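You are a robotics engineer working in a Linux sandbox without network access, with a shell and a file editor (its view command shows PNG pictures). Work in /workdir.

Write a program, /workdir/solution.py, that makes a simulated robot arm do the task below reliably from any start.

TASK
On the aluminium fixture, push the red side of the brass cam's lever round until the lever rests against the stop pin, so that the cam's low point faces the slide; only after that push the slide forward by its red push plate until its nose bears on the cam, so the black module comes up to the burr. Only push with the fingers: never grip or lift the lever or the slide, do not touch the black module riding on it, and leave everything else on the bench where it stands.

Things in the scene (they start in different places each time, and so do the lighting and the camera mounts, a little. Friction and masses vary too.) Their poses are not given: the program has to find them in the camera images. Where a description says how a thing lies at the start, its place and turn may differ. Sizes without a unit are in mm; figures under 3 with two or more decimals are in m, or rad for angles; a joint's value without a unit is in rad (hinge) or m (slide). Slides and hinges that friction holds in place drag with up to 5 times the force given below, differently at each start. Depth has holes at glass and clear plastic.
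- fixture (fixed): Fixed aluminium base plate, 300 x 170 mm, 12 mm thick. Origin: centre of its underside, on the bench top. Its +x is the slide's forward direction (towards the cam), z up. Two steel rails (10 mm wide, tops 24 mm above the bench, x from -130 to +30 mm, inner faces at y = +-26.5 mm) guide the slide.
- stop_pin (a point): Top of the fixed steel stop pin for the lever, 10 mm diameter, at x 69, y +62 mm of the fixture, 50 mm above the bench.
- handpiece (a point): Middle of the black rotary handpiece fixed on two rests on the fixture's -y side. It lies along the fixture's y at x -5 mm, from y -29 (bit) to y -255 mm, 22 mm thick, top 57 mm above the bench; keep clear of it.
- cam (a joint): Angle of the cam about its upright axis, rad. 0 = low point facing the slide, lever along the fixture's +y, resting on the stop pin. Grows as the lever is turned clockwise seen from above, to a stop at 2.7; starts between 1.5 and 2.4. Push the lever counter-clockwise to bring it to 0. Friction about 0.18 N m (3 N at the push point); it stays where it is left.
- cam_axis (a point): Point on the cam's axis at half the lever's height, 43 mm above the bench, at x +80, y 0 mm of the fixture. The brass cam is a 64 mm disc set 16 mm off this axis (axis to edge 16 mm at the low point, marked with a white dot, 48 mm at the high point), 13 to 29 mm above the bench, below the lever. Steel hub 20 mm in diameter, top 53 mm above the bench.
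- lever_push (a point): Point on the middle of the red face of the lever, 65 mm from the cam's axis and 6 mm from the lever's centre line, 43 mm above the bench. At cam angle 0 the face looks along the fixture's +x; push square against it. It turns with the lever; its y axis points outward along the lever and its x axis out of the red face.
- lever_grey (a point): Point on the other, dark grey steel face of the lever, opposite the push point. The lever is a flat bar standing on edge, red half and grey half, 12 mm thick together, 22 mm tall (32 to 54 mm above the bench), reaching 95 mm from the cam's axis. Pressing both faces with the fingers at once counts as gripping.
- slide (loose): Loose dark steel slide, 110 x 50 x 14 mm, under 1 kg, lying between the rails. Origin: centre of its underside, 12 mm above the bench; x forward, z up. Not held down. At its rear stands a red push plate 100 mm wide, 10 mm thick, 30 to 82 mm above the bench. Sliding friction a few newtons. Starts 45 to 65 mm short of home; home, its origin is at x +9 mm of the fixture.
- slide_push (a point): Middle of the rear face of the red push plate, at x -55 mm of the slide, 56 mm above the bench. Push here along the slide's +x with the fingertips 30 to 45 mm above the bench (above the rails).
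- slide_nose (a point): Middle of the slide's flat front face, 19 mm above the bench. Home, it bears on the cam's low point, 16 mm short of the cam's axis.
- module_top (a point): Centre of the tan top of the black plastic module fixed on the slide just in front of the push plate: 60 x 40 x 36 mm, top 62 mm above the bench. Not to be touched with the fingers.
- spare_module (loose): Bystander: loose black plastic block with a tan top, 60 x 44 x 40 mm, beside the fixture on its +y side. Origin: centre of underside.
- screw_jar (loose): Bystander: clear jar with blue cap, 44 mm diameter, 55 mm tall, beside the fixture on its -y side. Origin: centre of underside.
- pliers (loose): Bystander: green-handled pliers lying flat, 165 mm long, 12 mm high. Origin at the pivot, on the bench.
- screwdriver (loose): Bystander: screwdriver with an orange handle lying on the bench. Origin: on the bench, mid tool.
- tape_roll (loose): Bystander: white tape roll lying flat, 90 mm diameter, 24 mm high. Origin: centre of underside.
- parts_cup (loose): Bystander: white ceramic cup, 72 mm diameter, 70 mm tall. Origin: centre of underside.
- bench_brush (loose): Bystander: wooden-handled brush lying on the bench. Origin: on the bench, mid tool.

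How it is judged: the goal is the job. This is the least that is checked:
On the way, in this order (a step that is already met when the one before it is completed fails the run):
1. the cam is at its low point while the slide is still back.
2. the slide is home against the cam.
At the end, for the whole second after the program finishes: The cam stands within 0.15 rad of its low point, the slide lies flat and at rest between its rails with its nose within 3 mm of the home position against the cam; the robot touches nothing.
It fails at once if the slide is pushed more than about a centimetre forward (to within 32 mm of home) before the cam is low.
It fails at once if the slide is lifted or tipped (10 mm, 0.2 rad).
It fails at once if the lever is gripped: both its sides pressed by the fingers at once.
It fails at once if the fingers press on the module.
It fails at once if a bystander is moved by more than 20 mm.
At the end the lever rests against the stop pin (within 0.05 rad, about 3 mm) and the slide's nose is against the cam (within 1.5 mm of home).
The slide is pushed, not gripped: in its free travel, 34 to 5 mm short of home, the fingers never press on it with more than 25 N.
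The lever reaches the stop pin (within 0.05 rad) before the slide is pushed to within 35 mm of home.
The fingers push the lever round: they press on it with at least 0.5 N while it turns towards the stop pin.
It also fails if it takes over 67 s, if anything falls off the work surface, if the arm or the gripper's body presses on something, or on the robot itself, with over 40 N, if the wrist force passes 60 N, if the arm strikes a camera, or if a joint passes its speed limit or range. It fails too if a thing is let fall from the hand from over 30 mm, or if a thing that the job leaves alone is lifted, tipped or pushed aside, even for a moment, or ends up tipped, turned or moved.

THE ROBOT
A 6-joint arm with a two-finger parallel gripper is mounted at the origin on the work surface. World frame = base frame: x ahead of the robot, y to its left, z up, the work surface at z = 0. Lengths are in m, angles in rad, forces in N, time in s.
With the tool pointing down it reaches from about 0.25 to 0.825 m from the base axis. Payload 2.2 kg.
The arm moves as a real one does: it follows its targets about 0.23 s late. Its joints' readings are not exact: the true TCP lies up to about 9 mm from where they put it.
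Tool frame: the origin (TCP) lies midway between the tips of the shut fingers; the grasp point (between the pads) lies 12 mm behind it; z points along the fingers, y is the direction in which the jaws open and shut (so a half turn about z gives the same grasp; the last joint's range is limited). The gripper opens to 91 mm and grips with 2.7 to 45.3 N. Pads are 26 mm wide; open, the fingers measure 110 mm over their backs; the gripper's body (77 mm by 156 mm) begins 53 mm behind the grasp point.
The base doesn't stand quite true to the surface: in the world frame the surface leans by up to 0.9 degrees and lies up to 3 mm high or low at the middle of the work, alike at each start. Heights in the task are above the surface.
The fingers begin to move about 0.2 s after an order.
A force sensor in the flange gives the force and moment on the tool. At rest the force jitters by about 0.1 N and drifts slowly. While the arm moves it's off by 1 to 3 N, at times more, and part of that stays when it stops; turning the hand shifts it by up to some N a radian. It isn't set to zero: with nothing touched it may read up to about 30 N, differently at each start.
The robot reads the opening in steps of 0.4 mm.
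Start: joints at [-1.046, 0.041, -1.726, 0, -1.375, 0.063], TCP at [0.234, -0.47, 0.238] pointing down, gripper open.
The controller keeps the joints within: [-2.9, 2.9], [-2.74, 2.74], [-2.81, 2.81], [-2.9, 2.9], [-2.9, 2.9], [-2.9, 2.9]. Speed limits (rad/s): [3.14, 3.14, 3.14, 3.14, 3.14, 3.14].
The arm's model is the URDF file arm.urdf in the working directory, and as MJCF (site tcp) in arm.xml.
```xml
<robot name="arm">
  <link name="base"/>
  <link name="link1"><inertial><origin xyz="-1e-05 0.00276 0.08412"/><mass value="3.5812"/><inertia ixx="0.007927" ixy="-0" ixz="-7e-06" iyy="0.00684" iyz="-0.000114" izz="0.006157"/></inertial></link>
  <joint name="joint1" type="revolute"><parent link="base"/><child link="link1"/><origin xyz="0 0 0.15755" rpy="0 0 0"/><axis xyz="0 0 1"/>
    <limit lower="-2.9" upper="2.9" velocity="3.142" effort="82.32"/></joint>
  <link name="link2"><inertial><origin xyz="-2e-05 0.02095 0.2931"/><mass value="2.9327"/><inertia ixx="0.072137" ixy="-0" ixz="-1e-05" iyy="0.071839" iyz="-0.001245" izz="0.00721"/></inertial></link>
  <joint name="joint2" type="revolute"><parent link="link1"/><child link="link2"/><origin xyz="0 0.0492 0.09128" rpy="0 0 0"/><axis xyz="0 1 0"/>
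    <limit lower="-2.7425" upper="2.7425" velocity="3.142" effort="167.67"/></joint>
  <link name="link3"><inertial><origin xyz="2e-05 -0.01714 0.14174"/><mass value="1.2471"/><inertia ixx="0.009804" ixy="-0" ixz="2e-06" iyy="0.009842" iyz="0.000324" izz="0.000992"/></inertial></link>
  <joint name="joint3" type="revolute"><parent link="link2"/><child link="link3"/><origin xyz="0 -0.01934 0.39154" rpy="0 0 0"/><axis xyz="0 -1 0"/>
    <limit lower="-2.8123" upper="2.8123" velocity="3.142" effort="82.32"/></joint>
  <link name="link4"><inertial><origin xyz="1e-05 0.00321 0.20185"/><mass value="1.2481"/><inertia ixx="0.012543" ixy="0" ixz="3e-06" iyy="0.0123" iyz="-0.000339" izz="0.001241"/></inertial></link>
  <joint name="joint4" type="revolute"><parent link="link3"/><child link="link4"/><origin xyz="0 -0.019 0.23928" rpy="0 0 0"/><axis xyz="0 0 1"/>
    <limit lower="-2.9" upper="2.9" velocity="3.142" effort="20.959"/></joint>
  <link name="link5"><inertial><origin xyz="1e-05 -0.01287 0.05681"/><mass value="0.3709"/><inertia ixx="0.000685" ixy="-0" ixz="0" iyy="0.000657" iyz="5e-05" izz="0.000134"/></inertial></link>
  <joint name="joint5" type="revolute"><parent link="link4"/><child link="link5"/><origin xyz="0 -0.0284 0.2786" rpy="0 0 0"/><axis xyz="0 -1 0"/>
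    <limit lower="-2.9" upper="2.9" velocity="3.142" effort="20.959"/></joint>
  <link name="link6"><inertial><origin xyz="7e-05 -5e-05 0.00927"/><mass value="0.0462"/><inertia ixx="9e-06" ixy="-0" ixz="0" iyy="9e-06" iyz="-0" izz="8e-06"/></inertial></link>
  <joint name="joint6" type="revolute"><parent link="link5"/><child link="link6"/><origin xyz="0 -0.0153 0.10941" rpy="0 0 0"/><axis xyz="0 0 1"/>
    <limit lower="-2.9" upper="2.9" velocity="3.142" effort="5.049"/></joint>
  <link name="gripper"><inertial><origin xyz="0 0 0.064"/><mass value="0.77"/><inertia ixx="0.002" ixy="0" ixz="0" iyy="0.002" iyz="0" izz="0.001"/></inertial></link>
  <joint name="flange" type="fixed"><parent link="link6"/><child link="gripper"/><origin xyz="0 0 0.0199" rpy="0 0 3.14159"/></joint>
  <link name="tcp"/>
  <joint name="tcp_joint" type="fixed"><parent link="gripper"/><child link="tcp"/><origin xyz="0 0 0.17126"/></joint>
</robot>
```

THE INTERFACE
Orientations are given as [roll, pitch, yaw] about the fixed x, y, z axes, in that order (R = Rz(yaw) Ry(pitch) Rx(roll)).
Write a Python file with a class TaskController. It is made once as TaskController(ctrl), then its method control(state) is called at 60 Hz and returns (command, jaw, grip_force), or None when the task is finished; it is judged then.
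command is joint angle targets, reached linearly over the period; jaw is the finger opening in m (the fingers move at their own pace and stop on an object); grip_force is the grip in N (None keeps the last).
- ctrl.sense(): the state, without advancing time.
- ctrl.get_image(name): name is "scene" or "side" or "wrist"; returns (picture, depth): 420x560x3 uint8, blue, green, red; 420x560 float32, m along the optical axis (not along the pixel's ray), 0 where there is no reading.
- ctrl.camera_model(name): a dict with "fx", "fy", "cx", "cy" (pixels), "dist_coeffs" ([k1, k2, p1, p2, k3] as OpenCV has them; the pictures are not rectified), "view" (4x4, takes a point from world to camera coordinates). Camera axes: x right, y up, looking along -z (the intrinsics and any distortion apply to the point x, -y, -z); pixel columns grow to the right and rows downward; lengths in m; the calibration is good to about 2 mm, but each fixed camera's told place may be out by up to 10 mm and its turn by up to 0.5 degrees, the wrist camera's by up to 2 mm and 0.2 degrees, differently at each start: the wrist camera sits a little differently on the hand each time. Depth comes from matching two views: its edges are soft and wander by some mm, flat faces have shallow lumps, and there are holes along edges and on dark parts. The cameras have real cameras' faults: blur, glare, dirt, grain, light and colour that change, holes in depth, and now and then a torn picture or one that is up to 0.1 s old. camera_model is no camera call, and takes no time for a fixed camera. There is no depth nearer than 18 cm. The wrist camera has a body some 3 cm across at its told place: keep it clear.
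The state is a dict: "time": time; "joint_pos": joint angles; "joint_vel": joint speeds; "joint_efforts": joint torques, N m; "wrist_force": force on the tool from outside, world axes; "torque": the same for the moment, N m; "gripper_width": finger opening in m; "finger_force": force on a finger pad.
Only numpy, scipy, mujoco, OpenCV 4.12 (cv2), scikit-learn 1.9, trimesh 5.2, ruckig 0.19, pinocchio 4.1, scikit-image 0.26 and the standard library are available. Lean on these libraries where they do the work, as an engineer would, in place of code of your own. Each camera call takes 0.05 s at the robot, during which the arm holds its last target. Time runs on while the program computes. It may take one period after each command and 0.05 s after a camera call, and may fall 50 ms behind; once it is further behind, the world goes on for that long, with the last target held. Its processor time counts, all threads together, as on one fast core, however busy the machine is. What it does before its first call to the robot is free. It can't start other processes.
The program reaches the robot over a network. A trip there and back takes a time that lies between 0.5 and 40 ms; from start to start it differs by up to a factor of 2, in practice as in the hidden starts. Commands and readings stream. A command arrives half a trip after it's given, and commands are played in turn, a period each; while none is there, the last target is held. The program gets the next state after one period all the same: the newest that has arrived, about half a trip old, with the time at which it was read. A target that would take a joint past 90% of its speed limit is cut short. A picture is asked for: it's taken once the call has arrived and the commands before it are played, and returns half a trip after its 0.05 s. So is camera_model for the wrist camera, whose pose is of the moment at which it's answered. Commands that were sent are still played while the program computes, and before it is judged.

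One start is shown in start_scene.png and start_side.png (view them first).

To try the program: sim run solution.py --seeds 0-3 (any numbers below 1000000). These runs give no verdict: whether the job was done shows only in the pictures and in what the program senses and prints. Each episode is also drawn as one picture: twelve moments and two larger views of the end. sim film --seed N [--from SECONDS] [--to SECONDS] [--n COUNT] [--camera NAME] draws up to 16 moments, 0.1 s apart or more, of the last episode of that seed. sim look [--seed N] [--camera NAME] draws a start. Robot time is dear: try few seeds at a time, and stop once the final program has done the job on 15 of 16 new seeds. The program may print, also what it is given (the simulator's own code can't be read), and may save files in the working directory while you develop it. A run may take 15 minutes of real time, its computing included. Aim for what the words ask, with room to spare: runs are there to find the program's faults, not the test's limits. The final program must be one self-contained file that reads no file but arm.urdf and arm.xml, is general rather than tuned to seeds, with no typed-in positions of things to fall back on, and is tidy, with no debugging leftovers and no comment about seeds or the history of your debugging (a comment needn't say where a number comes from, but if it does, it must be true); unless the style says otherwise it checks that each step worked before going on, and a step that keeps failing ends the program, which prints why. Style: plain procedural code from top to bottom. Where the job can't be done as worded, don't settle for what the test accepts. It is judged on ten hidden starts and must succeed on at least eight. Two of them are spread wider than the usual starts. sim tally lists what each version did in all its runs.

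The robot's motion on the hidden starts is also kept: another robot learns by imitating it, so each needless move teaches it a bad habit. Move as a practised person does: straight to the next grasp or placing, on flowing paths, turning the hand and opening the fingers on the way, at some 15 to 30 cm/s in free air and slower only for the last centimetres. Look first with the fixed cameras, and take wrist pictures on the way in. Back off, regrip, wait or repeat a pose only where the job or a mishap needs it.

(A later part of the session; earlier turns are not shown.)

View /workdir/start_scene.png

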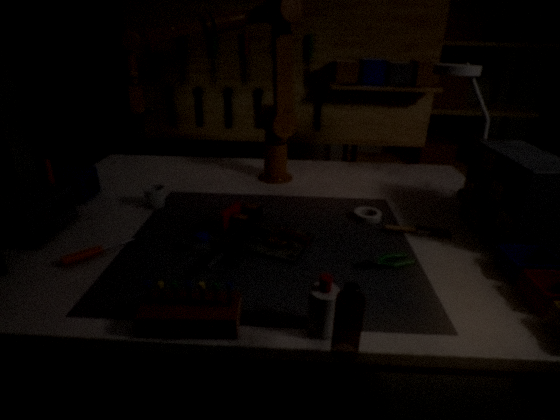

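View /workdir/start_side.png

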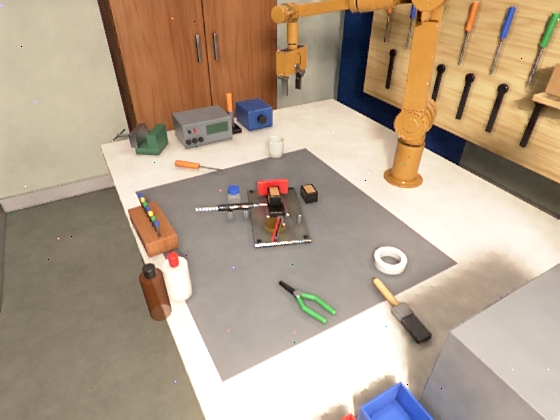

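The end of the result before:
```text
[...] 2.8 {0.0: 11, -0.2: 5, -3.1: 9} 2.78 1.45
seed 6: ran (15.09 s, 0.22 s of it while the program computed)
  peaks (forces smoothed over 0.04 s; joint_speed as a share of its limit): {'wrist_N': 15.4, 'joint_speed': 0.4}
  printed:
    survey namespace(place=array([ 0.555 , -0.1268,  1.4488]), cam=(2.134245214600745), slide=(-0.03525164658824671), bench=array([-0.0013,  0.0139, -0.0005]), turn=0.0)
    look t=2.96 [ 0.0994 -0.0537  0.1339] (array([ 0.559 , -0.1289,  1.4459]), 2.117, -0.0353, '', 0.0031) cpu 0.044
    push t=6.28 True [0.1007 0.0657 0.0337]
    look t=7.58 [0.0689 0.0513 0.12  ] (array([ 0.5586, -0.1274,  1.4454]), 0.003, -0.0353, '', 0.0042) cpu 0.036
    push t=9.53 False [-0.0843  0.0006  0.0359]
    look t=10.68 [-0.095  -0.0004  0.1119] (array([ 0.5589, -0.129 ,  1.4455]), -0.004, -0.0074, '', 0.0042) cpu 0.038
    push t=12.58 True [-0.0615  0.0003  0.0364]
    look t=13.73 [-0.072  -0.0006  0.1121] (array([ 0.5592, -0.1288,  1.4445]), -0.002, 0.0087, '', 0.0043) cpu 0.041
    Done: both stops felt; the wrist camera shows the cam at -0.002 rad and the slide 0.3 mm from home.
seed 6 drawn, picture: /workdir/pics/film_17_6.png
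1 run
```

```bash
cd /workdir; cat solution.py; awk 'length>101' solution.py; sim run solution.py --seeds 100-107
```

```text
"""Push the cam's lever round to its stop pin, then push the slide home against the cam.

The fixture is found by fitting its known shape to depth pictures. Both pushes are made with the
side of the shut fingers, end when the hand stalls and the wrist force rises at the stop, and are
checked in a wrist picture taken as the hand leaves.

A hand pose is [x, y, z, yaw, pitch]. Units are m, rad, N and s.
"""
from collections import deque
from itertools import product
from types import SimpleNamespace

import cv2
import mujoco
import numpy as np
from scipy.ndimage import gaussian_filter1d
from scipy.optimize import least_squares
from scipy.spatial.transform import Rotation

RATE = 60
ARM_LAG = 0.23
TRIES = 3

# The fixture, in its own frame.
CAM_X = 0.080
LEVER_HALF_THICKNESS = 0.006
SLIDE_HOME = 0.009

# Where the fingers go.
FINGER_HALF_WIDTH = 0.013
LEVER_RADIUS = 0.065
LEVER_TIP_HEIGHT = 0.035
SLIDE_TIP_HEIGHT = 0.037
SLIDE_PITCH = -0.22          # fingertips lead, so the plate is pushed low and does not tip
SLIDE_REACH = 0.055 + FINGER_HALF_WIDTH * np.cos(SLIDE_PITCH)   # tool point to slide origin
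HOVER_HEIGHT = 0.140
CROSS_HEIGHT = 0.120
RUN_UP = 0.020               # gap between fingers and red face as the hand comes down
CREEP_GAP = 0.005            # the slow part of a push begins this far before the expected stop
STOP_WINDOW = 0.020          # the stop is expected within this distance of where it was seen
JOINT6_LIMIT = 2.8

# Speeds and forces.
FREE_SPEED = 0.28
NEAR_SPEED = 0.16
LEVER_SPEED = 0.08
SLIDE_SPEED = 0.06
CREEP_SPEED = 0.016
STALL_SPEED = 0.005
TURN_SPEED = 1.5
SMOOTHING = 0.10             # time scale over which a path's corners are rounded
STOP_FORCE = 6.0             # rise over the running friction that marks a stop
KNOCK_FORCE = 30.0
GRIP_FORCE = 15.0

# Vision.
CELL = 0.008
MAP_ORIGIN = np.array([0.05, -0.65])
MAP_SHAPE = (130, 162)
TEMPLATE_REACH = 28
WRIST_STRIDE = 3
EXPOSURE = 0.05
MIN_MATCH = 0.8              # share of the depth points that must lie on the fitted shape
STALE_JUMP = 0.016           # a larger jump in the fixture's place may be an old picture
CAM_TOLERANCE = 0.05
SLIDE_TOLERANCE = 0.003


# ---------------------------------------------------------------- frames

def level(points, bench):
    """World points with z turned into height above the bench plane z = bench . [x, y, 1]."""
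    height = points[..., 2:] - points[..., :2] @ bench[:2, None] - bench[2]
    return np.concatenate([points[..., :2] + height * bench[:2], height], axis=-1)


def in_fixture(levelled, place):
    """Levelled points in the frame of a fixture standing at place = [x, y, yaw]."""
    c, s = np.cos(place[2]), np.sin(place[2])
    return (levelled - [place[0], place[1], 0]) @ np.array([[c, -s, 0], [s, c, 0], [0, 0, 1]])


def hand_pose(scene, x, y, height, yaw=0.0, pitch=0.0):
    """World hand pose from one given in the fixture's frame."""
    c, s = np.cos(scene.place[2]), np.sin(scene.place[2])
    xy = scene.place[:2] + [c * x - s * y, s * x + c * y] - height * scene.bench[:2]
    return np.r_[xy, height + scene.bench @ [*xy, 1], scene.place[2] + yaw + scene.turn,
                 pitch * np.cos(scene.turn)]


def slide_direction(scene):
    """The fixture's +x as a level world vector."""
    return np.array([np.cos(scene.place[2]), np.sin(scene.place[2]), 0])


# ---------------------------------------------------------------- vision

def pixel_rays(model, stride):
    """Camera-frame rays of unit depth for every stride-th pixel."""
    v, u = np.mgrid[:420:stride, :560:stride].astype(np.float32)
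    matrix = np.array([[model["fx"], 0, model["cx"]], [0, model["fy"], model["cy"]], [0, 0, 1]])
    xy = cv2.undistortPoints(np.dstack([u, v]).reshape(-1, 1, 2), matrix,
                             np.asarray(model["dist_coeffs"], float)).reshape(*u.shape, 2)
    return np.dstack([xy[..., 0], -xy[..., 1], -np.ones(u.shape)])


def point_cloud(depth, rays, camera_pose):
    valid = depth > 0
    return (rays[valid] * depth[valid, None]) @ camera_pose[:3, :3].T + camera_pose[:3, 3]


def thin(points, count):
    return points[np.linspace(0, len(points) - 1, min(count, len(points))).astype(int)]


def fit_bench(points):
    """Plane through the bench top, which most of the points lie on; None if too few do."""
    points = thin(points[np.abs(points[:, 2]) < 0.05], 3000)
    if len(points) < 300:
        return None
    terms = np.c_[points[:, :2], np.ones(len(points))]
    bench = np.array([0, 0, np.median(points[:, 2])])
    for band in (0.012, 0.008, 0.005, 0.004):
        near = np.abs(terms @ bench - points[:, 2]) < band
        bench = np.linalg.lstsq(terms[near], points[near, 2], rcond=None)[0]
    return bench


def prism(outline, z, bottom, top):
    """Signed distance to an upright prism, from the signed distance to its outline."""
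    ends = np.maximum(bottom - z, z - top)
    outside = np.sqrt(np.maximum(outline, 0) ** 2 + np.maximum(ends, 0) ** 2)
    return outside + np.minimum(np.maximum(outline, ends), 0)


def rectangle(x, y, half_x, half_y):
    return np.maximum(np.abs(x) - half_x, np.abs(y) - half_y)


def circle(x, y, radius):
    return np.sqrt(x * x + y * y) - radius


def surface_distance(points, cam, slide):
    """Signed distance of fixture-frame points to the bench and everything on the fixture."""
    x, y, z = np.ascontiguousarray(points.T)
    across = (x - CAM_X) * np.cos(cam) - y * np.sin(cam)
    along = (x - CAM_X) * np.sin(cam) + y * np.cos(cam)
    return np.minimum.reduce([
        z,
        prism(rectangle(x, y, 0.150, 0.085), z, -0.05, 0.012),                      # base plate
        prism(rectangle(x + 0.05, np.abs(y) - 0.0315, 0.08, 0.005), z, 0, 0.024),   # rails
        prism(circle(x - 0.069, y - 0.062, 0.005), z, 0, 0.050),                    # stop pin
        prism(circle(x + 0.005, z - 0.046, 0.011), y, -0.255, -0.060),              # handpiece
        prism(circle(across - 0.016, along, 0.032), z, 0, 0.029),                   # cam
        prism(circle(across, along, 0.010), z, 0, 0.053),                           # hub
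        prism(rectangle(across, along - 0.0475, 0.006, 0.0475), z, 0.032, 0.054),   # lever
        prism(rectangle(x - slide, y, 0.055, 0.025), z, 0, 0.026),                  # slide
        prism(rectangle(x - slide + 0.050, y, 0.005, 0.050), z, 0.030, 0.082),      # push plate
        prism(rectangle(x - slide + 0.015, y, 0.030, 0.020), z, 0, 0.062),          # module
    ])


def near_fixture(points, margin):
    x, y, _ = points.T
    return ((rectangle(x, y, 0.150, 0.085) < margin)
            | (rectangle(x + 0.005, y + 0.13, 0.011, 0.06) < margin))


def fixture_templates():
    """The fixture from above at every yaw, as votes for the height classes bench, low and tall."""
    steps = np.arange(-TEMPLATE_REACH, TEMPLATE_REACH + 1) * CELL
    grid = np.dstack([*np.meshgrid(steps, steps, indexing="ij"), np.zeros((len(steps),) * 2)])
    templates = []
    for yaw in np.linspace(-np.pi, np.pi, 48, endpoint=False):
        x, y, _ = np.moveaxis(in_fixture(grid, [0, 0, yaw]), -1, 0)
        votes = np.zeros(grid.shape, np.float32)
        votes[rectangle(x, y, 0.150, 0.085) < 0.027] = [1, -1, 0]
        votes[rectangle(x, y, 0.150, 0.085) < 0] = [-1, 1, 0]
        votes[(rectangle(x + 0.070, y, 0.040, 0.024) < 0)                           # module
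              | (rectangle(x + 0.096, y, 0.014, 0.050) < 0)                         # push plate
              | (rectangle(x + 0.005, y + 0.135, 0.012, 0.085) < 0)] = [-2, -1, 3]  # handpiece
        templates.append((yaw, votes))
    return templates


def search_fixture(levelled, templates):
    """Rough [x, y, yaw] of the fixture: the best template match in a height map of the bench."""
    cells = np.floor((levelled[:, :2] - MAP_ORIGIN) / CELL).astype(int)
    keep = (cells >= 0).all(1) & (cells < MAP_SHAPE).all(1) & (levelled[:, 2] < 0.15)
    heights = np.full(MAP_SHAPE, -1.0)
    np.maximum.at(heights, tuple(cells[keep].T), levelled[keep, 2])
    kind = np.digitize(heights, [-0.05, 0.007, 0.036, 0.095])
    classes = np.dstack([kind == 1, kind == 2, kind == 3]).astype(np.float32)
    scores = np.array([cv2.matchTemplate(classes, votes, cv2.TM_CCORR) for _, votes in templates])
    best, *cell = np.unravel_index(scores.argmax(), scores.shape)
    return np.r_[MAP_ORIGIN + (np.array(cell) + TEMPLATE_REACH + 0.5) * CELL, templates[best][0]]


def search_lever(points):
    """Rough cam angle: the direction from the axis with the most points at the lever's height."""
    radius = circle(points[:, 0] - CAM_X, points[:, 1], 0)
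    keep = (radius > 0.025) & (radius < 0.1) & (points[:, 2] > 0.04) & (points[:, 2] < 0.065)
    bearing = np.arctan2(points[keep, 0] - CAM_X, points[keep, 1])
    angles = np.arange(0, 2.72, 0.02)
    offsets = (bearing[:, None] - angles) * radius[keep, None]
    return angles[np.exp(-(offsets / 0.008) ** 2).sum(0).argmax()]


def search_slide(points, cam, scale):
    """Rough slide position, tried over the whole travel: the thin push plate has false fits."""
    points = thin(points[rectangle(points[:, 0] + 0.03, points[:, 1], 0.1, 0.055) < 0], 400)
    slides = SLIDE_HOME - np.arange(0, 0.085, 0.003)[::-1]
    costs = [np.log1p((surface_distance(points, cam, slide) / scale) ** 2).sum() for slide in slides]
    return slides[np.argmin(costs)]


def fit_fixture(levelled, place, noise):
    """Refine the fixture's place, the cam and the slide; None if the shape does not match."""
    guess = np.r_[place, 0, 0]
    for scale, count in ((0.008, 1000), (noise, 2500)):
        local = in_fixture(levelled, guess)
        keep = near_fixture(local, 0.025) & (np.abs(local[:, 2]) < 0.1)
        if keep.sum() < 300:
            return None
        guess[3] = search_lever(local)
        guess[4] = search_slide(local[keep], guess[3], scale)
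        sample = thin(levelled[keep], count)
        fit = least_squares(lambda p: surface_distance(in_fixture(sample, p), p[3], p[4]), guess,
                            loss="cauchy", f_scale=scale, x_scale=[1, 1, 10, 15, 1],
                            max_nfev=12, ftol=1e-3)
        guess = fit.x
    on_fixture = near_fixture(in_fixture(sample, guess), 0)
    match = np.mean(np.abs(fit.fun[on_fixture]) < 2 * noise)
    if not match > MIN_MATCH:
        return None
    return SimpleNamespace(place=guess[:3], cam=guess[3], slide=guess[4])


def survey(ctrl, templates):
    """Find the fixture with the fixed cameras; None if it cannot be found."""
    for _ in range(TRIES):
        clouds, benches = [], []
        for name in ("side", "scene"):
            model = ctrl.camera_model(name)
            points = point_cloud(ctrl.get_image(name)[1], pixel_rays(model, 1),
                                 np.linalg.inv(model["view"]))
            points = points[rectangle(points[:, 0] - 0.55, points[:, 1], 0.4, 0.55) < 0]
            bench = fit_bench(points)
            if bench is not None:
                clouds.append(level(points, bench))
                benches.append(bench)
        if not clouds:
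            continue
        place = search_fixture(np.vstack(clouds), templates)
        fits = [fit_fixture(cloud, place, 0.004) for cloud in clouds]
        fits = [fit for fit in fits if fit]
        if fits:
            return SimpleNamespace(place=np.mean([fit.place for fit in fits], axis=0),
                                   cam=np.mean([fit.cam for fit in fits]),
                                   slide=np.mean([fit.slide for fit in fits]),
                                   bench=np.mean(benches, axis=0), turn=0.0)
    return None


def look(arm, scene):
    """Measure the fixture in a wrist picture; None if no picture matches its shape."""
    for attempt in range(TRIES):
        before = arm.ctrl.sense()
        depth = arm.ctrl.get_image("wrist")[1][::WRIST_STRIDE, ::WRIST_STRIDE]
        after = arm.ctrl.sense()
        share = EXPOSURE / max(after["time"] - before["time"], EXPOSURE)
        joints = after["joint_pos"] + share * (before["joint_pos"] - after["joint_pos"])
        points = point_cloud(depth, arm.rays, forward(arm, joints) @ arm.camera_mount)
        bench = fit_bench(points[~near_fixture(in_fixture(points, scene.place), 0.02)])
        if bench is None:
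            continue
        seen = fit_fixture(level(points, bench), scene.place, 0.002)
        if seen and (attempt or np.linalg.norm(seen.place[:2] - scene.place[:2]) < STALE_JUMP):
            seen.bench = bench
            return seen
    return None


# ---------------------------------------------------------------- arm

def forward(arm, joints):
    """The tool's 4x4 pose."""
    arm.data.qpos[:] = joints
    mujoco.mj_kinematics(arm.model, arm.data)
    pose = np.eye(4)
    pose[:3, :3] = arm.data.site("tcp").xmat.reshape(3, 3)
    pose[:3, 3] = arm.data.site("tcp").xpos
    return pose


def inverse(arm, pose, joints, rounds=2):
    """Joint angles for a hand pose, by damped Newton steps from the given ones."""
    wanted = Rotation.from_euler("ZYX", [pose[3], pose[4], np.pi]).as_matrix()
    jacobian = np.zeros((6, 6))
    for _ in range(rounds):
        tool = forward(arm, joints)
        mujoco.mj_comPos(arm.model, arm.data)
        mujoco.mj_jacSite(arm.model, arm.data, jacobian[:3], jacobian[3:], arm.model.site("tcp").id)
        error = np.r_[pose[:3] - tool[:3, 3],
                      Rotation.from_matrix(wanted @ tool[:3, :3].T).as_rotvec()]
        joints = joints + np.linalg.solve(jacobian.T @ jacobian + 1e-5 * np.eye(6),
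                                          jacobian.T @ error)
    return joints


def tip(arm):
    return forward(arm, arm.state["joint_pos"])[:3, 3]


def tip_on_fixture(arm, scene):
    return in_fixture(level(tip(arm), scene.bench), scene.place)


def choose_turn(arm, scene):
    """Yaw to add to the hand so that the last joint stays in range for the whole job."""
    for half_turns, skew in product((0, 2, -2, 1, -1), (0, -0.2, 0.2)):
        trial = SimpleNamespace(**{**vars(scene), "turn": half_turns * np.pi + skew})
        wrists = []
        for pose in (at_lever(trial, trial.cam), at_lever(trial, 0),
                     at_slide(trial, trial.slide, gap=RUN_UP)):
            joints = arm.joints.copy()
            joints[0] = np.arctan2(pose[1], pose[0])
            joints[5] = joints[0] - pose[3]
            wrists.append(inverse(arm, pose, joints, rounds=8)[5])
        if np.abs(wrists).max() < JOINT6_LIMIT:
            return trial.turn
    return None


# ---------------------------------------------------------------- paths

def plan(start, legs):
    """One hand pose per period along legs of (pose, speed), and the time at which each leg ends."""
    poses = np.array([start] + [pose for pose, _ in legs])
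    steps = np.diff(poses, axis=0)
    durations = np.maximum(np.linalg.norm(steps[:, :3], axis=1) / [speed for _, speed in legs],
                           np.abs(steps[:, 3:]).max(axis=1) / TURN_SPEED)
    knots = 2 * SMOOTHING + np.r_[0, np.cumsum(durations)]
    times = np.arange(0, knots[-1] + 2.5 * SMOOTHING, 1 / RATE)
    path = np.column_stack([np.interp(times, knots, column) for column in poses.T])
    return gaussian_filter1d(path, SMOOTHING * RATE, axis=0, mode="nearest"), knots[1:]


def set_out(arm, legs):
    """Begin a path at the pose last commanded."""
    arm.start = arm.pose
    arm.path, arm.leg_ends = plan(arm.start, legs)
    arm.step = 0


def steer(arm, legs):
    """Fade from the path being followed into the same path with corrected legs."""
    path, arm.leg_ends = plan(arm.start, legs)
    share = np.clip((np.arange(len(path)) - arm.step) / (0.4 * RATE), 0, 1)
    fade = (1 + np.cos(np.pi * share)) / 2
    arm.path = path + fade[:, None] * (arm.pose - path[arm.step - 1])


def at_lever(scene, angle, height=LEVER_TIP_HEIGHT, gap=0.0):
    """Hand pose with the fingers square to the red face of the lever at this cam angle."""
    across = LEVER_HALF_THICKNESS + FINGER_HALF_WIDTH + gap
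    return hand_pose(scene, CAM_X + LEVER_RADIUS * np.sin(angle) + across * np.cos(angle),
                     LEVER_RADIUS * np.cos(angle) - across * np.sin(angle), height, -angle)


def at_slide(scene, slide, height=SLIDE_TIP_HEIGHT, gap=0.0):
    """Hand pose with the fingertips behind the push plate of the slide at this position."""
    return hand_pose(scene, slide - SLIDE_REACH - gap, 0, height, pitch=SLIDE_PITCH)


def lever_legs(scene):
    """Down beside the red face, round with the lever, and slowly on through the expected stop."""
    creep = CREEP_GAP / LEVER_RADIUS
    legs = [(at_lever(scene, scene.cam, HOVER_HEIGHT, RUN_UP), FREE_SPEED),
            (at_lever(scene, scene.cam, gap=RUN_UP), NEAR_SPEED)]
    legs += [(at_lever(scene, angle), LEVER_SPEED)
             for angle in np.linspace(max(scene.cam, creep), creep, 30)]
    return legs + [(at_lever(scene, 0), CREEP_SPEED),
                   (at_lever(scene, 0, gap=-STOP_WINDOW), CREEP_SPEED)]


def slide_legs(scene):
    """Down behind the push plate, forward with the slide, and slowly on through the expected stop."""
    return [(at_slide(scene, scene.slide, CROSS_HEIGHT, RUN_UP), FREE_SPEED),
            (at_slide(scene, scene.slide, gap=RUN_UP), NEAR_SPEED),
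            (at_slide(scene, SLIDE_HOME, gap=CREEP_GAP), SLIDE_SPEED),
            (at_slide(scene, SLIDE_HOME, gap=-STOP_WINDOW), CREEP_SPEED)]


def leave_legs(arm, scene, push_direction):
    """Straight back off the pushed face, then up to the crossing height."""
    back = np.r_[-push_direction, 0, 0]
    up = np.r_[0, 0, CROSS_HEIGHT - tip_on_fixture(arm, scene)[2], 0, 0]
    return [(arm.pose + 0.010 * back, SLIDE_SPEED), (arm.pose + 0.012 * back + up, NEAR_SPEED)]


# ---------------------------------------------------------------- moving

def next_command(arm):
    arm.pose = arm.path[arm.step]
    arm.step += 1
    arm.joints = inverse(arm, arm.pose, arm.joints)
    return arm.joints, 0.0, GRIP_FORCE


def travel(arm, until=np.inf):
    """Follow the path up to the given time on it."""
    while arm.step < min(until * RATE, len(arm.path)):
        yield next_command(arm)


def push(arm, stop_pose, direction, stop_force):
    """Follow the rest of the path into a stop; True if the stop was felt where it should be.

    The force is compared with its level while the hand last moved, which holds both the sensor's
    offset and the running friction.
    """
    trail = deque([tip(arm)], maxlen=RATE // 10 + 1)
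    running = deque([arm.state["wrist_force"]], maxlen=RATE // 2)
    stopped = knocked = False
    while arm.step < len(arm.path) and not (stopped or knocked):
        yield next_command(arm)
        trail.append(tip(arm))
        velocity = (trail[-1] - trail[0]) * RATE / (len(trail) - 1)
        at_stop = np.linalg.norm(trail[-1] - stop_pose[:3]) < STOP_WINDOW
        stalled = (velocity @ direction if at_stop else np.linalg.norm(velocity)) < STALL_SPEED
        if not stalled:
            running.append(arm.state["wrist_force"])
        rise = arm.state["wrist_force"] - np.median(running, axis=0)
        stopped = at_stop and stalled and -rise @ direction > stop_force
        knocked = np.linalg.norm(rise) > KNOCK_FORCE
    arm.pose = np.r_[tip(arm), arm.pose[3:]]   # the target has run ahead: drop it to unload the arm
    return stopped


# ---------------------------------------------------------------- the job

def job(arm, templates):
    """The whole task, yielding one command per period."""
    wrist = arm.ctrl.camera_model("wrist")
    arm.joints = np.array(arm.state["joint_pos"])
    tool = forward(arm, arm.joints)
    arm.pose = np.r_[tool[:3, 3], np.arctan2(tool[1, 0], tool[0, 0]), 0]
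    arm.camera_mount = np.linalg.inv(wrist["view"] @ tool)
    arm.rays = pixel_rays(wrist, WRIST_STRIDE)

    # Find the fixture with the fixed cameras.
    scene = survey(arm.ctrl, templates)
    if scene is None:
        print("Stopped: the fixed cameras do not show the fixture.")
        return
    scene.turn = choose_turn(arm, scene)
    if scene.turn is None:
        print("Stopped: the wrist cannot turn far enough for this fixture.")
        return

    for attempt in range(TRIES):
        # Go to the lever, correcting the aim from a wrist picture as the hand starts down.
        set_out(arm, lever_legs(scene))
        yield from travel(arm, arm.leg_ends[0] + ARM_LAG)
        seen = look(arm, scene)
        if seen is None:
            print("Stopped: the wrist camera does not show the fixture.")
            return
        scene.place, scene.bench, scene.cam = seen.place, seen.bench, seen.cam
        steer(arm, lever_legs(scene))

        # Push it round to the pin. Where it stops also tells where along its x the fixture stands.
        ahead, stop_pose = slide_direction(scene), at_lever(scene, 0)
        stopped = yield from push(arm, stop_pose, -ahead, STOP_FORCE * (1 + 1.5 * attempt))
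        if stopped:
            scene.place[:2] += ahead[:2] * ((tip(arm) - stop_pose[:3]) @ ahead)

        # Check the lever while crossing over to the slide.
        yaw = arm.pose[3] - scene.turn
        leave = leave_legs(arm, scene, -np.array([np.cos(yaw), np.sin(yaw), 0]))
        set_out(arm, leave + slide_legs(scene))
        yield from travel(arm, arm.leg_ends[1] + ARM_LAG + 0.15)
        seen = look(arm, scene)
        if seen is None:
            print("Stopped: the wrist camera does not show whether the lever is at the pin.")
            return
        scene.bench, scene.cam, scene.slide = seen.bench, seen.cam, seen.slide
        if stopped and scene.cam < CAM_TOLERANCE:
            break
    else:
        print(f"Stopped: the lever did not come to rest on the pin (cam at {scene.cam:.2f} rad).")
        return

    steer(arm, leave + slide_legs(scene))
    for attempt in range(TRIES):
        # Push the slide home.
        stop_pose = at_slide(scene, SLIDE_HOME)
        stopped = yield from push(arm, stop_pose, ahead, STOP_FORCE * (1 + attempt))

        # Check it once the hand is clear.
        set_out(arm, leave_legs(arm, scene, ahead))
        yield from travel(arm)
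        seen = look(arm, scene)
        if seen is None:
            print("Stopped: the wrist camera does not show whether the slide is home.")
            return
        scene.slide = seen.slide
        if stopped and SLIDE_HOME - scene.slide < SLIDE_TOLERANCE:
            print(f"Done: both stops felt; the wrist camera shows the cam at {seen.cam:.3f} rad "
                  f"and the slide {1000 * (SLIDE_HOME - seen.slide):.1f} mm from home.")
            return
        set_out(arm, slide_legs(scene))
    print(f"Stopped: the slide did not come to bear on the cam "
          f"({1000 * (SLIDE_HOME - scene.slide):.0f} mm short of home).")


class TaskController:
    def __init__(self, ctrl):
        model = mujoco.MjModel.from_xml_path("arm.xml")
        self.arm = SimpleNamespace(ctrl=ctrl, model=model, data=mujoco.MjData(model))
        self.commands = job(self.arm, fixture_templates())

    def control(self, state):
        self.arm.state = state
        return next(self.commands, None)
    """Down behind the push plate, forward with the slide, and slowly on through the expected stop."""
seed 100: ran (13.7 s, 0.22 s of it while the program computed)
  peaks (forces smoothed over 0.04 s; joint_speed as a share of its limit): {'wrist_N': 15.88, 'joint_speed': 0.38}
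  printed:
    Done: both stops felt; the wrist camera shows the cam at -0.003 rad and the slide 0.7 mm from home.
seed 101: ran (13.32 s, 0.21 s of it while the program computed)
  peaks (forces smoothed over 0.04 s; joint_speed as a share of its limit): {'wrist_N': 18.89, 'joint_speed': 0.41}
  printed:
    Done: both stops felt; the wrist camera shows the cam at -0.001 rad and the slide 0.5 mm from home.
seed 102: ran (13.68 s, 0.21 s of it while the program computed)
  peaks (forces smoothed over 0.04 s; joint_speed as a share of its limit): {'wrist_N': 18.25, 'joint_speed': 0.39}
  printed:
    Done: both stops felt; the wrist camera shows the cam at -0.002 rad and the slide 0.4 mm from home.
seed 103: ran (13.73 s, 0.21 s of it while the program computed)
  peaks (forces smoothed over 0.04 s; joint_speed as a share of its limit): {'wrist_N': 20.46, 'joint_speed': 0.4}
  printed:
    Done: both stops felt; the wrist camera shows the cam at 0.000 rad and the slide -0.0 mm from home.
seed 104: ran (14.0 s, 0.16 s of it while the program computed)
  peaks (forces smoothed over 0.04 s; joint_speed as a share of its limit): {'wrist_N': 14.82, 'joint_speed': 0.37}
  printed:
    Done: both stops felt; the wrist camera shows the cam at 0.003 rad and the slide -0.2 mm from home.
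seed 105: ran (13.32 s, 0.2 s of it while the program computed)
  peaks (forces smoothed over 0.04 s; joint_speed as a share of its limit): {'wrist_N': 18.05, 'joint_speed': 0.4}
  printed:
    Done: both stops felt; the wrist camera shows the cam at 0.010 rad and the slide 0.2 mm from home.
seed 106: ran (13.35 s, 0.21 s of it while the program computed)
  peaks (forces smoothed over 0.04 s; joint_speed as a share of its limit): {'wrist_N': 23.73, 'joint_speed': 0.4}
  printed:
    Done: both stops felt; the wrist camera shows the cam at 0.006 rad and the slide 0.7 mm from home.
seed 107: ran (12.97 s, 0.19 s of it while the program computed)
  peaks (forces smoothed over 0.04 s; joint_speed as a share of its limit): {'wrist_N': 16.69, 'joint_speed': 0.41}
  printed:
    Done: both stops felt; the wrist camera shows the cam at 0.006 rad and the slide 0.3 mm from home.
seed 100 drawn, picture: /workdir/pics/film_25_100.png
seed 101 drawn, picture: /workdir/pics/film_25_101.png
seed 102 drawn, picture: /workdir/pics/film_25_102.png
seed 103 drawn, picture: /workdir/pics/film_25_103.png
seed 104 drawn, picture: /workdir/pics/film_25_104.png
seed 105 drawn, picture: /workdir/pics/film_25_105.png
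seed 106 drawn, picture: /workdir/pics/film_25_106.png
seed 107 drawn, picture: /workdir/pics/film_25_107.png
8 run
```

```bash
cd /workdir; sim run solution.py --seeds 108-115 | grep -v drawn; python - <<'E'
import cv2,glob,numpy as np
ims=[cv2.imread(glob.glob(f'pics/film_*_{s}.png')[0]) for s in range(100,116)]
w=[im[675:1035,50:530] for im in ims]
cv2.imwrite('pics/a.png',np.vstack([np.hstack(w[i:i+4]) for i in range(0,16,4)]))
d=[np.hstack([im[0:225,0:300],im[450:675,900:1200],cv2.absdiff(im[0:225,0:300],im[450:675,900:1200])*2])[70:200] for im in ims]
cv2.imwrite('pics/b.png',np.vstack([np.hstack(d[i:i+2]) for i in range(0,16,2)]))
E
sim film --seed 106 --from 3.4 --to 12.2 --n 16 --camera wrist; sim tally
```

View /workdir/pics/a.png

View /workdir/pics/b.png

```text
seed 108: ran (13.22 s, 0.21 s of it while the program computed)
  peaks (forces smoothed over 0.04 s; joint_speed as a share of its limit): {'wrist_N': 17.94, 'joint_speed': 0.39}
  printed:
    Done: both stops felt; the wrist camera shows the cam at -0.004 rad and the slide 0.4 mm from home.
seed 109: ran (13.19 s, 0.22 s of it while the program computed)
  peaks (forces smoothed over 0.04 s; joint_speed as a share of its limit): {'wrist_N': 16.03, 'joint_speed': 0.39}
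  printed:
    Done: both stops felt; the wrist camera shows the cam at -0.004 rad and the slide 0.7 mm from home.
seed 110: ran (13.22 s, 0.21 s of it while the program computed)
  peaks (forces smoothed over 0.04 s; joint_speed as a share of its limit): {'wrist_N': 17.2, 'joint_speed': 0.39}
  printed:
    Done: both stops felt; the wrist camera shows the cam at 0.011 rad and the slide -0.5 mm from home.
seed 111: ran (12.86 s, 0.21 s of it while the program computed)
  peaks (forces smoothed over 0.04 s; joint_speed as a share of its limit): {'wrist_N': 16.06, 'joint_speed': 0.4}
  printed:
    Done: both stops felt; the wrist camera shows the cam at 0.001 rad and the slide 0.3 mm from home.
seed 112: ran (13.47 s, 0.18 s of it while the program computed)
  peaks (forces smoothed over 0.04 s; joint_speed as a share of its limit): {'wrist_N': 18.36, 'joint_speed': 0.37}
  printed:
    Done: both stops felt; the wrist camera shows the cam at -0.001 rad and the slide 0.3 mm from home.
seed 113: ran (13.11 s, 0.22 s of it while the program computed)
  peaks (forces smoothed over 0.04 s; joint_speed as a share of its limit): {'wrist_N': 19.97, 'joint_speed': 0.4}
  printed:
    Done: both stops felt; the wrist camera shows the cam at -0.006 rad and the slide 0.6 mm from home.
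seed 114: ran (13.57 s, 0.19 s of it while the program computed)
  peaks (forces smoothed over 0.04 s; joint_speed as a share of its limit): {'wrist_N': 19.69, 'joint_speed': 0.4}
  printed:
    Done: both stops felt; the wrist camera shows the cam at -0.006 rad and the slide 0.6 mm from home.
seed 115: ran (13.27 s, 0.19 s of it while the program computed)
  peaks (forces smoothed over 0.04 s; joint_speed as a share of its limit): {'wrist_N': 15.71, 'joint_speed': 0.41}
  printed:
    Done: both stops felt; the wrist camera shows the cam at -0.003 rad and the slide 0.6 mm from home.
8 run
picture: /workdir/pics/part_1_106.png
version 1, dev/grab.py: 8 runs, on seeds 0-7; peak wrist force 0 N, highest fall 0 mm, largest shift of a thing to be left alone 0 mm
version 2, dev/hover.py: 2 runs, on seeds 0-1; peak wrist force 1 N, highest fall 0 mm, largest shift of a thing to be left alone 0 mm
version 3, dev/logged.py: 2 runs, on seeds 0-1; peak wrist force 32 N, highest fall 0 mm, largest shift of a thing to be left alone 0 mm
version 4, dev/logged.py: 4 runs, on seeds 2-5; peak wrist force 18 N, highest fall 0 mm, largest shift of a thing to be left alone 0 mm
version 5, dev/forced.py: 1 runs, on seeds 6; peak wrist force 15 N, highest fall 0 mm, largest shift of a thing to be left alone 0 mm
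version 6, solution.py as it stands: 16 runs, on seeds 100-115; peak wrist force 24 N, highest fall 0 mm, largest shift of a thing to be left alone 0 mm
```

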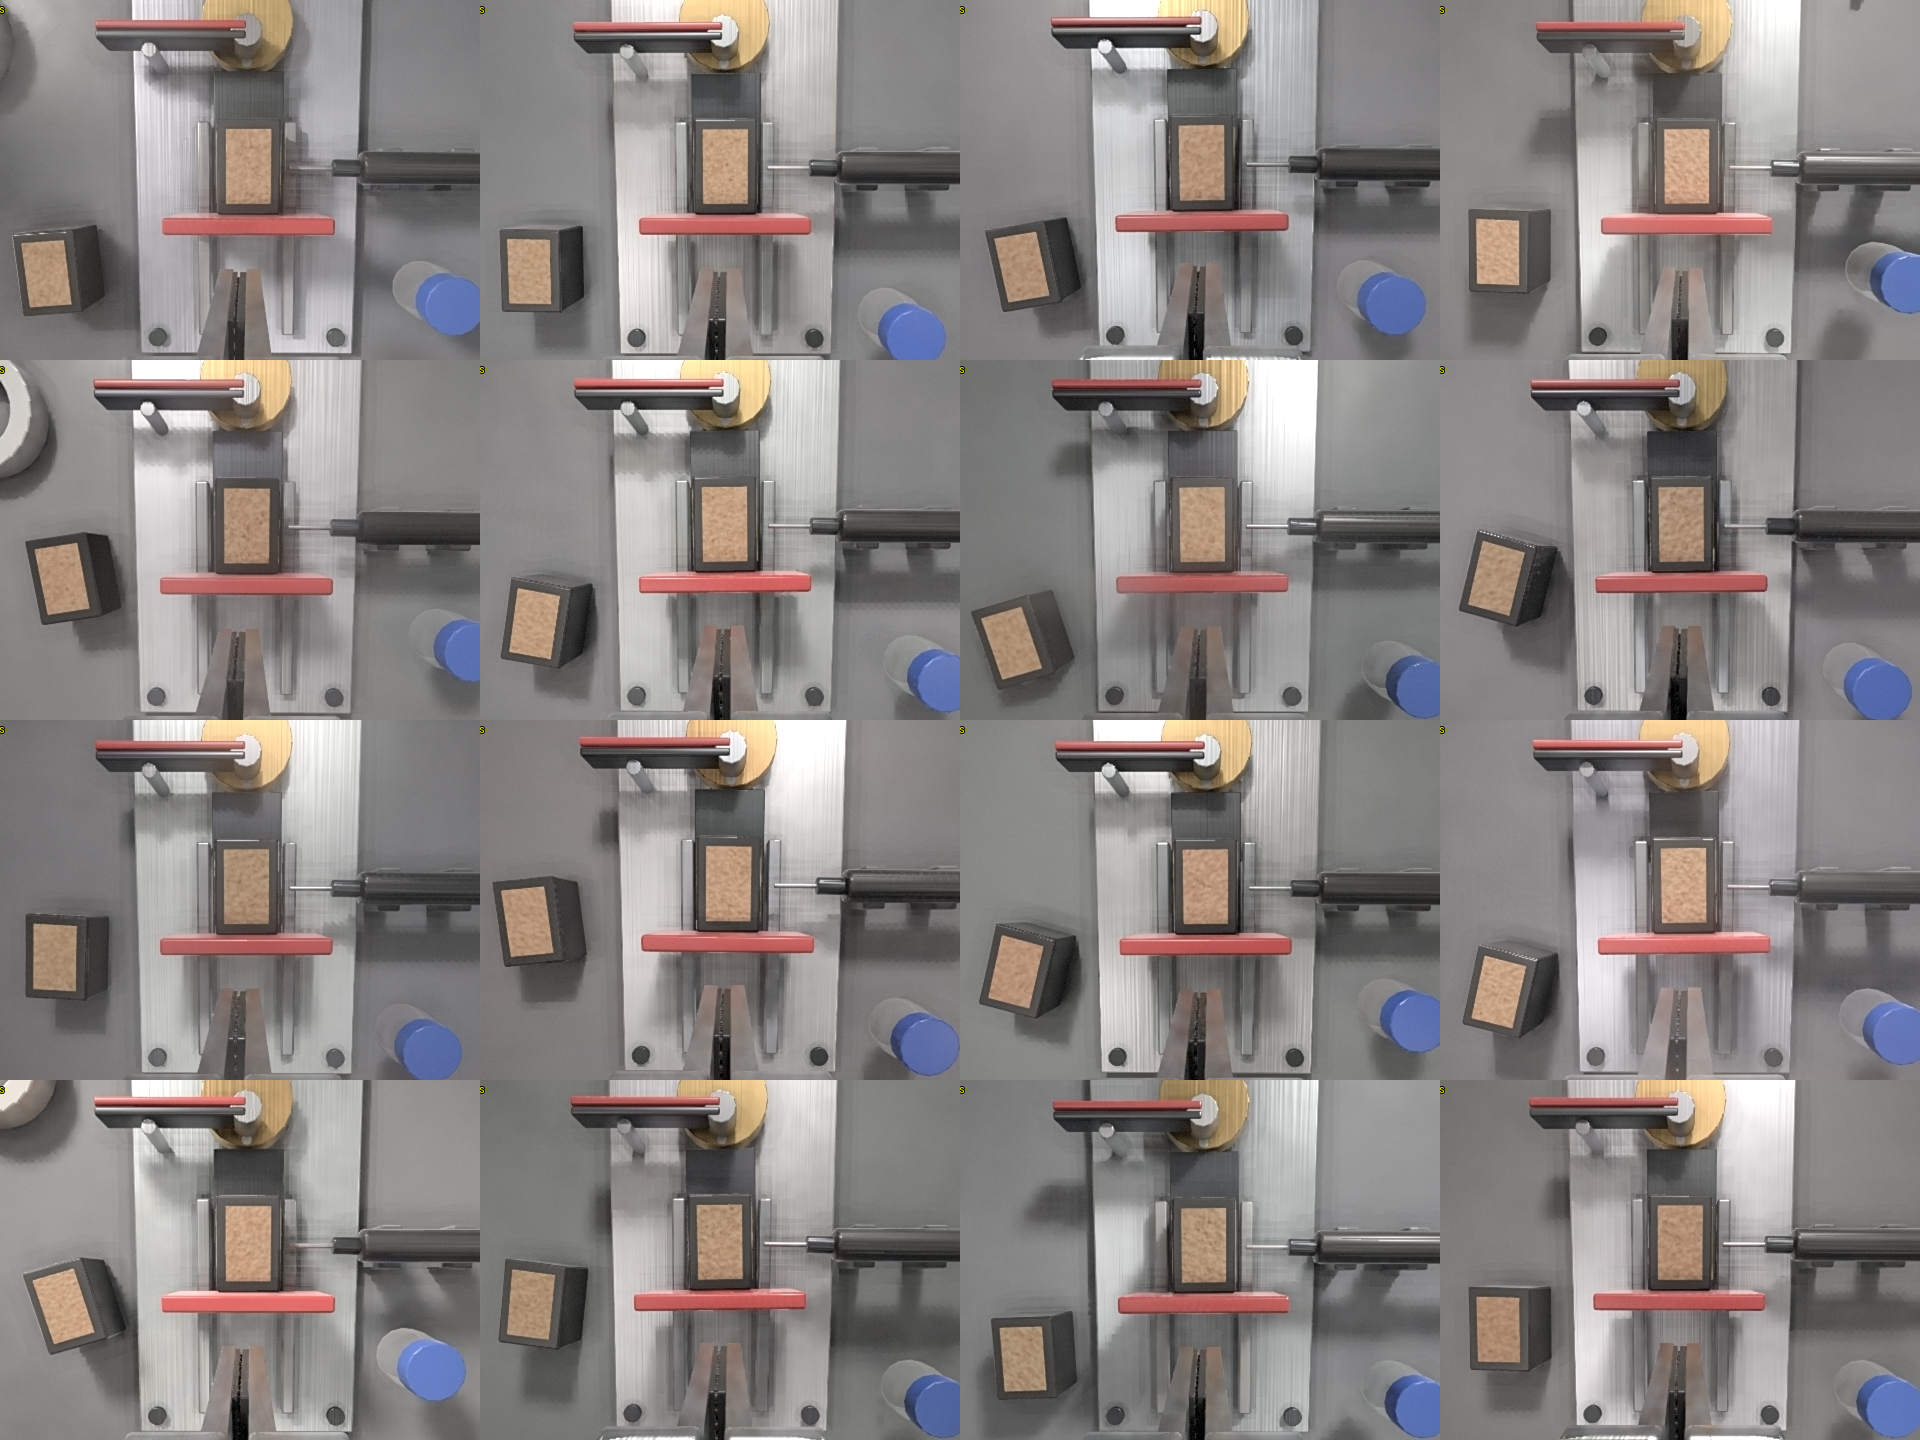

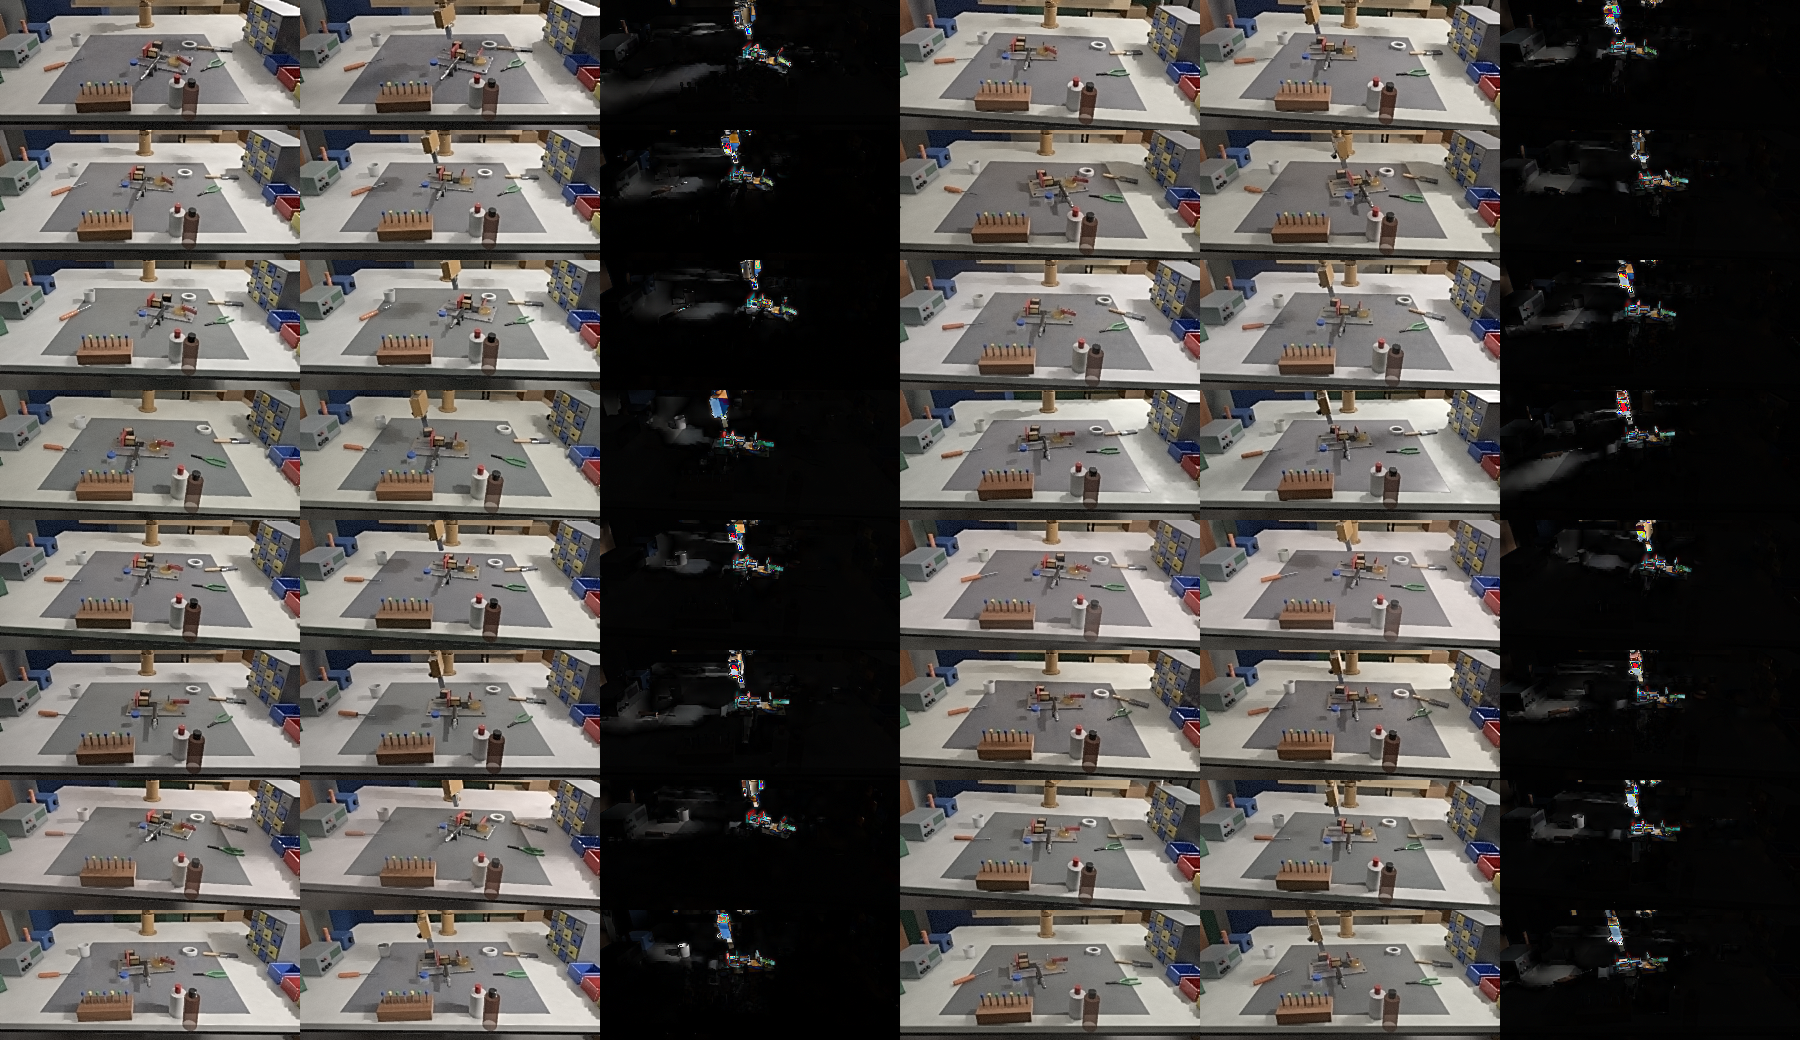

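View /workdir/pics/part_1_106.png

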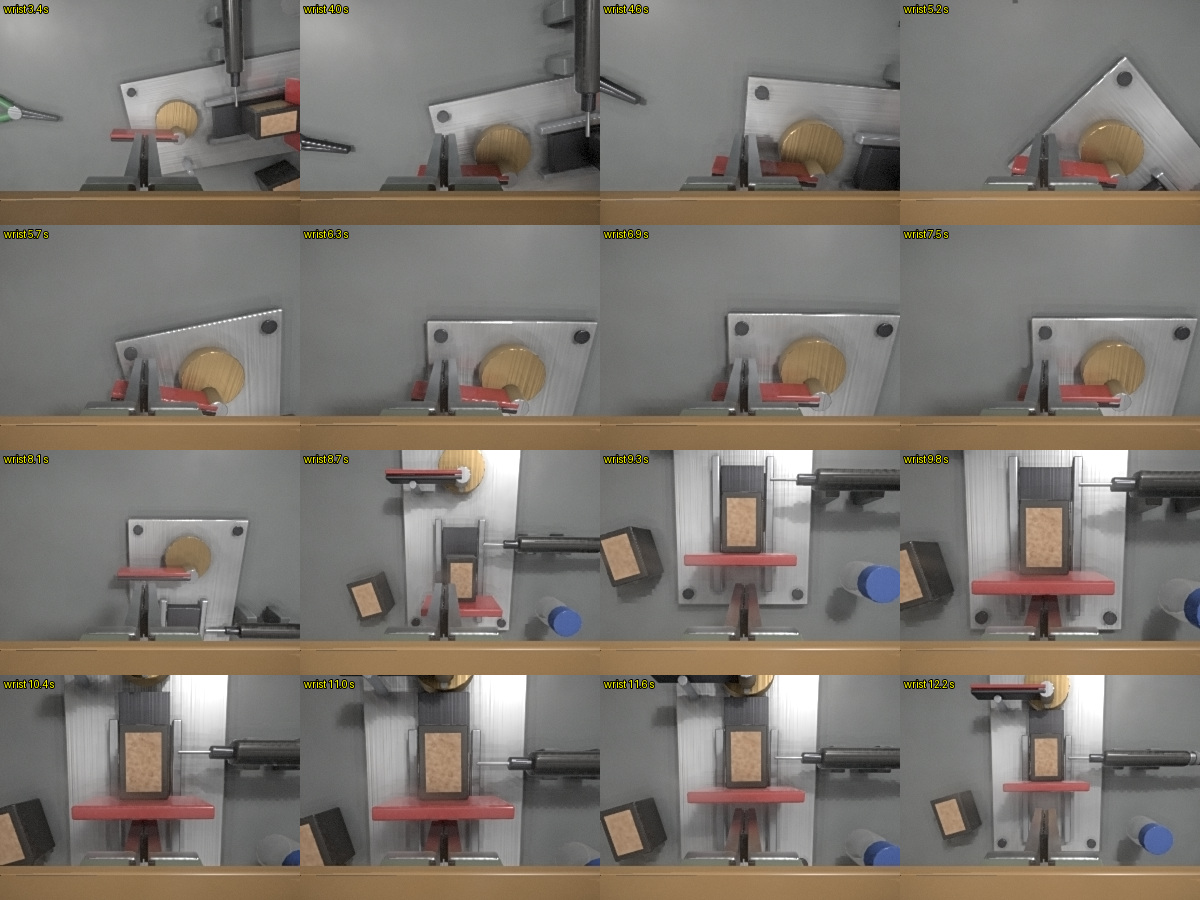

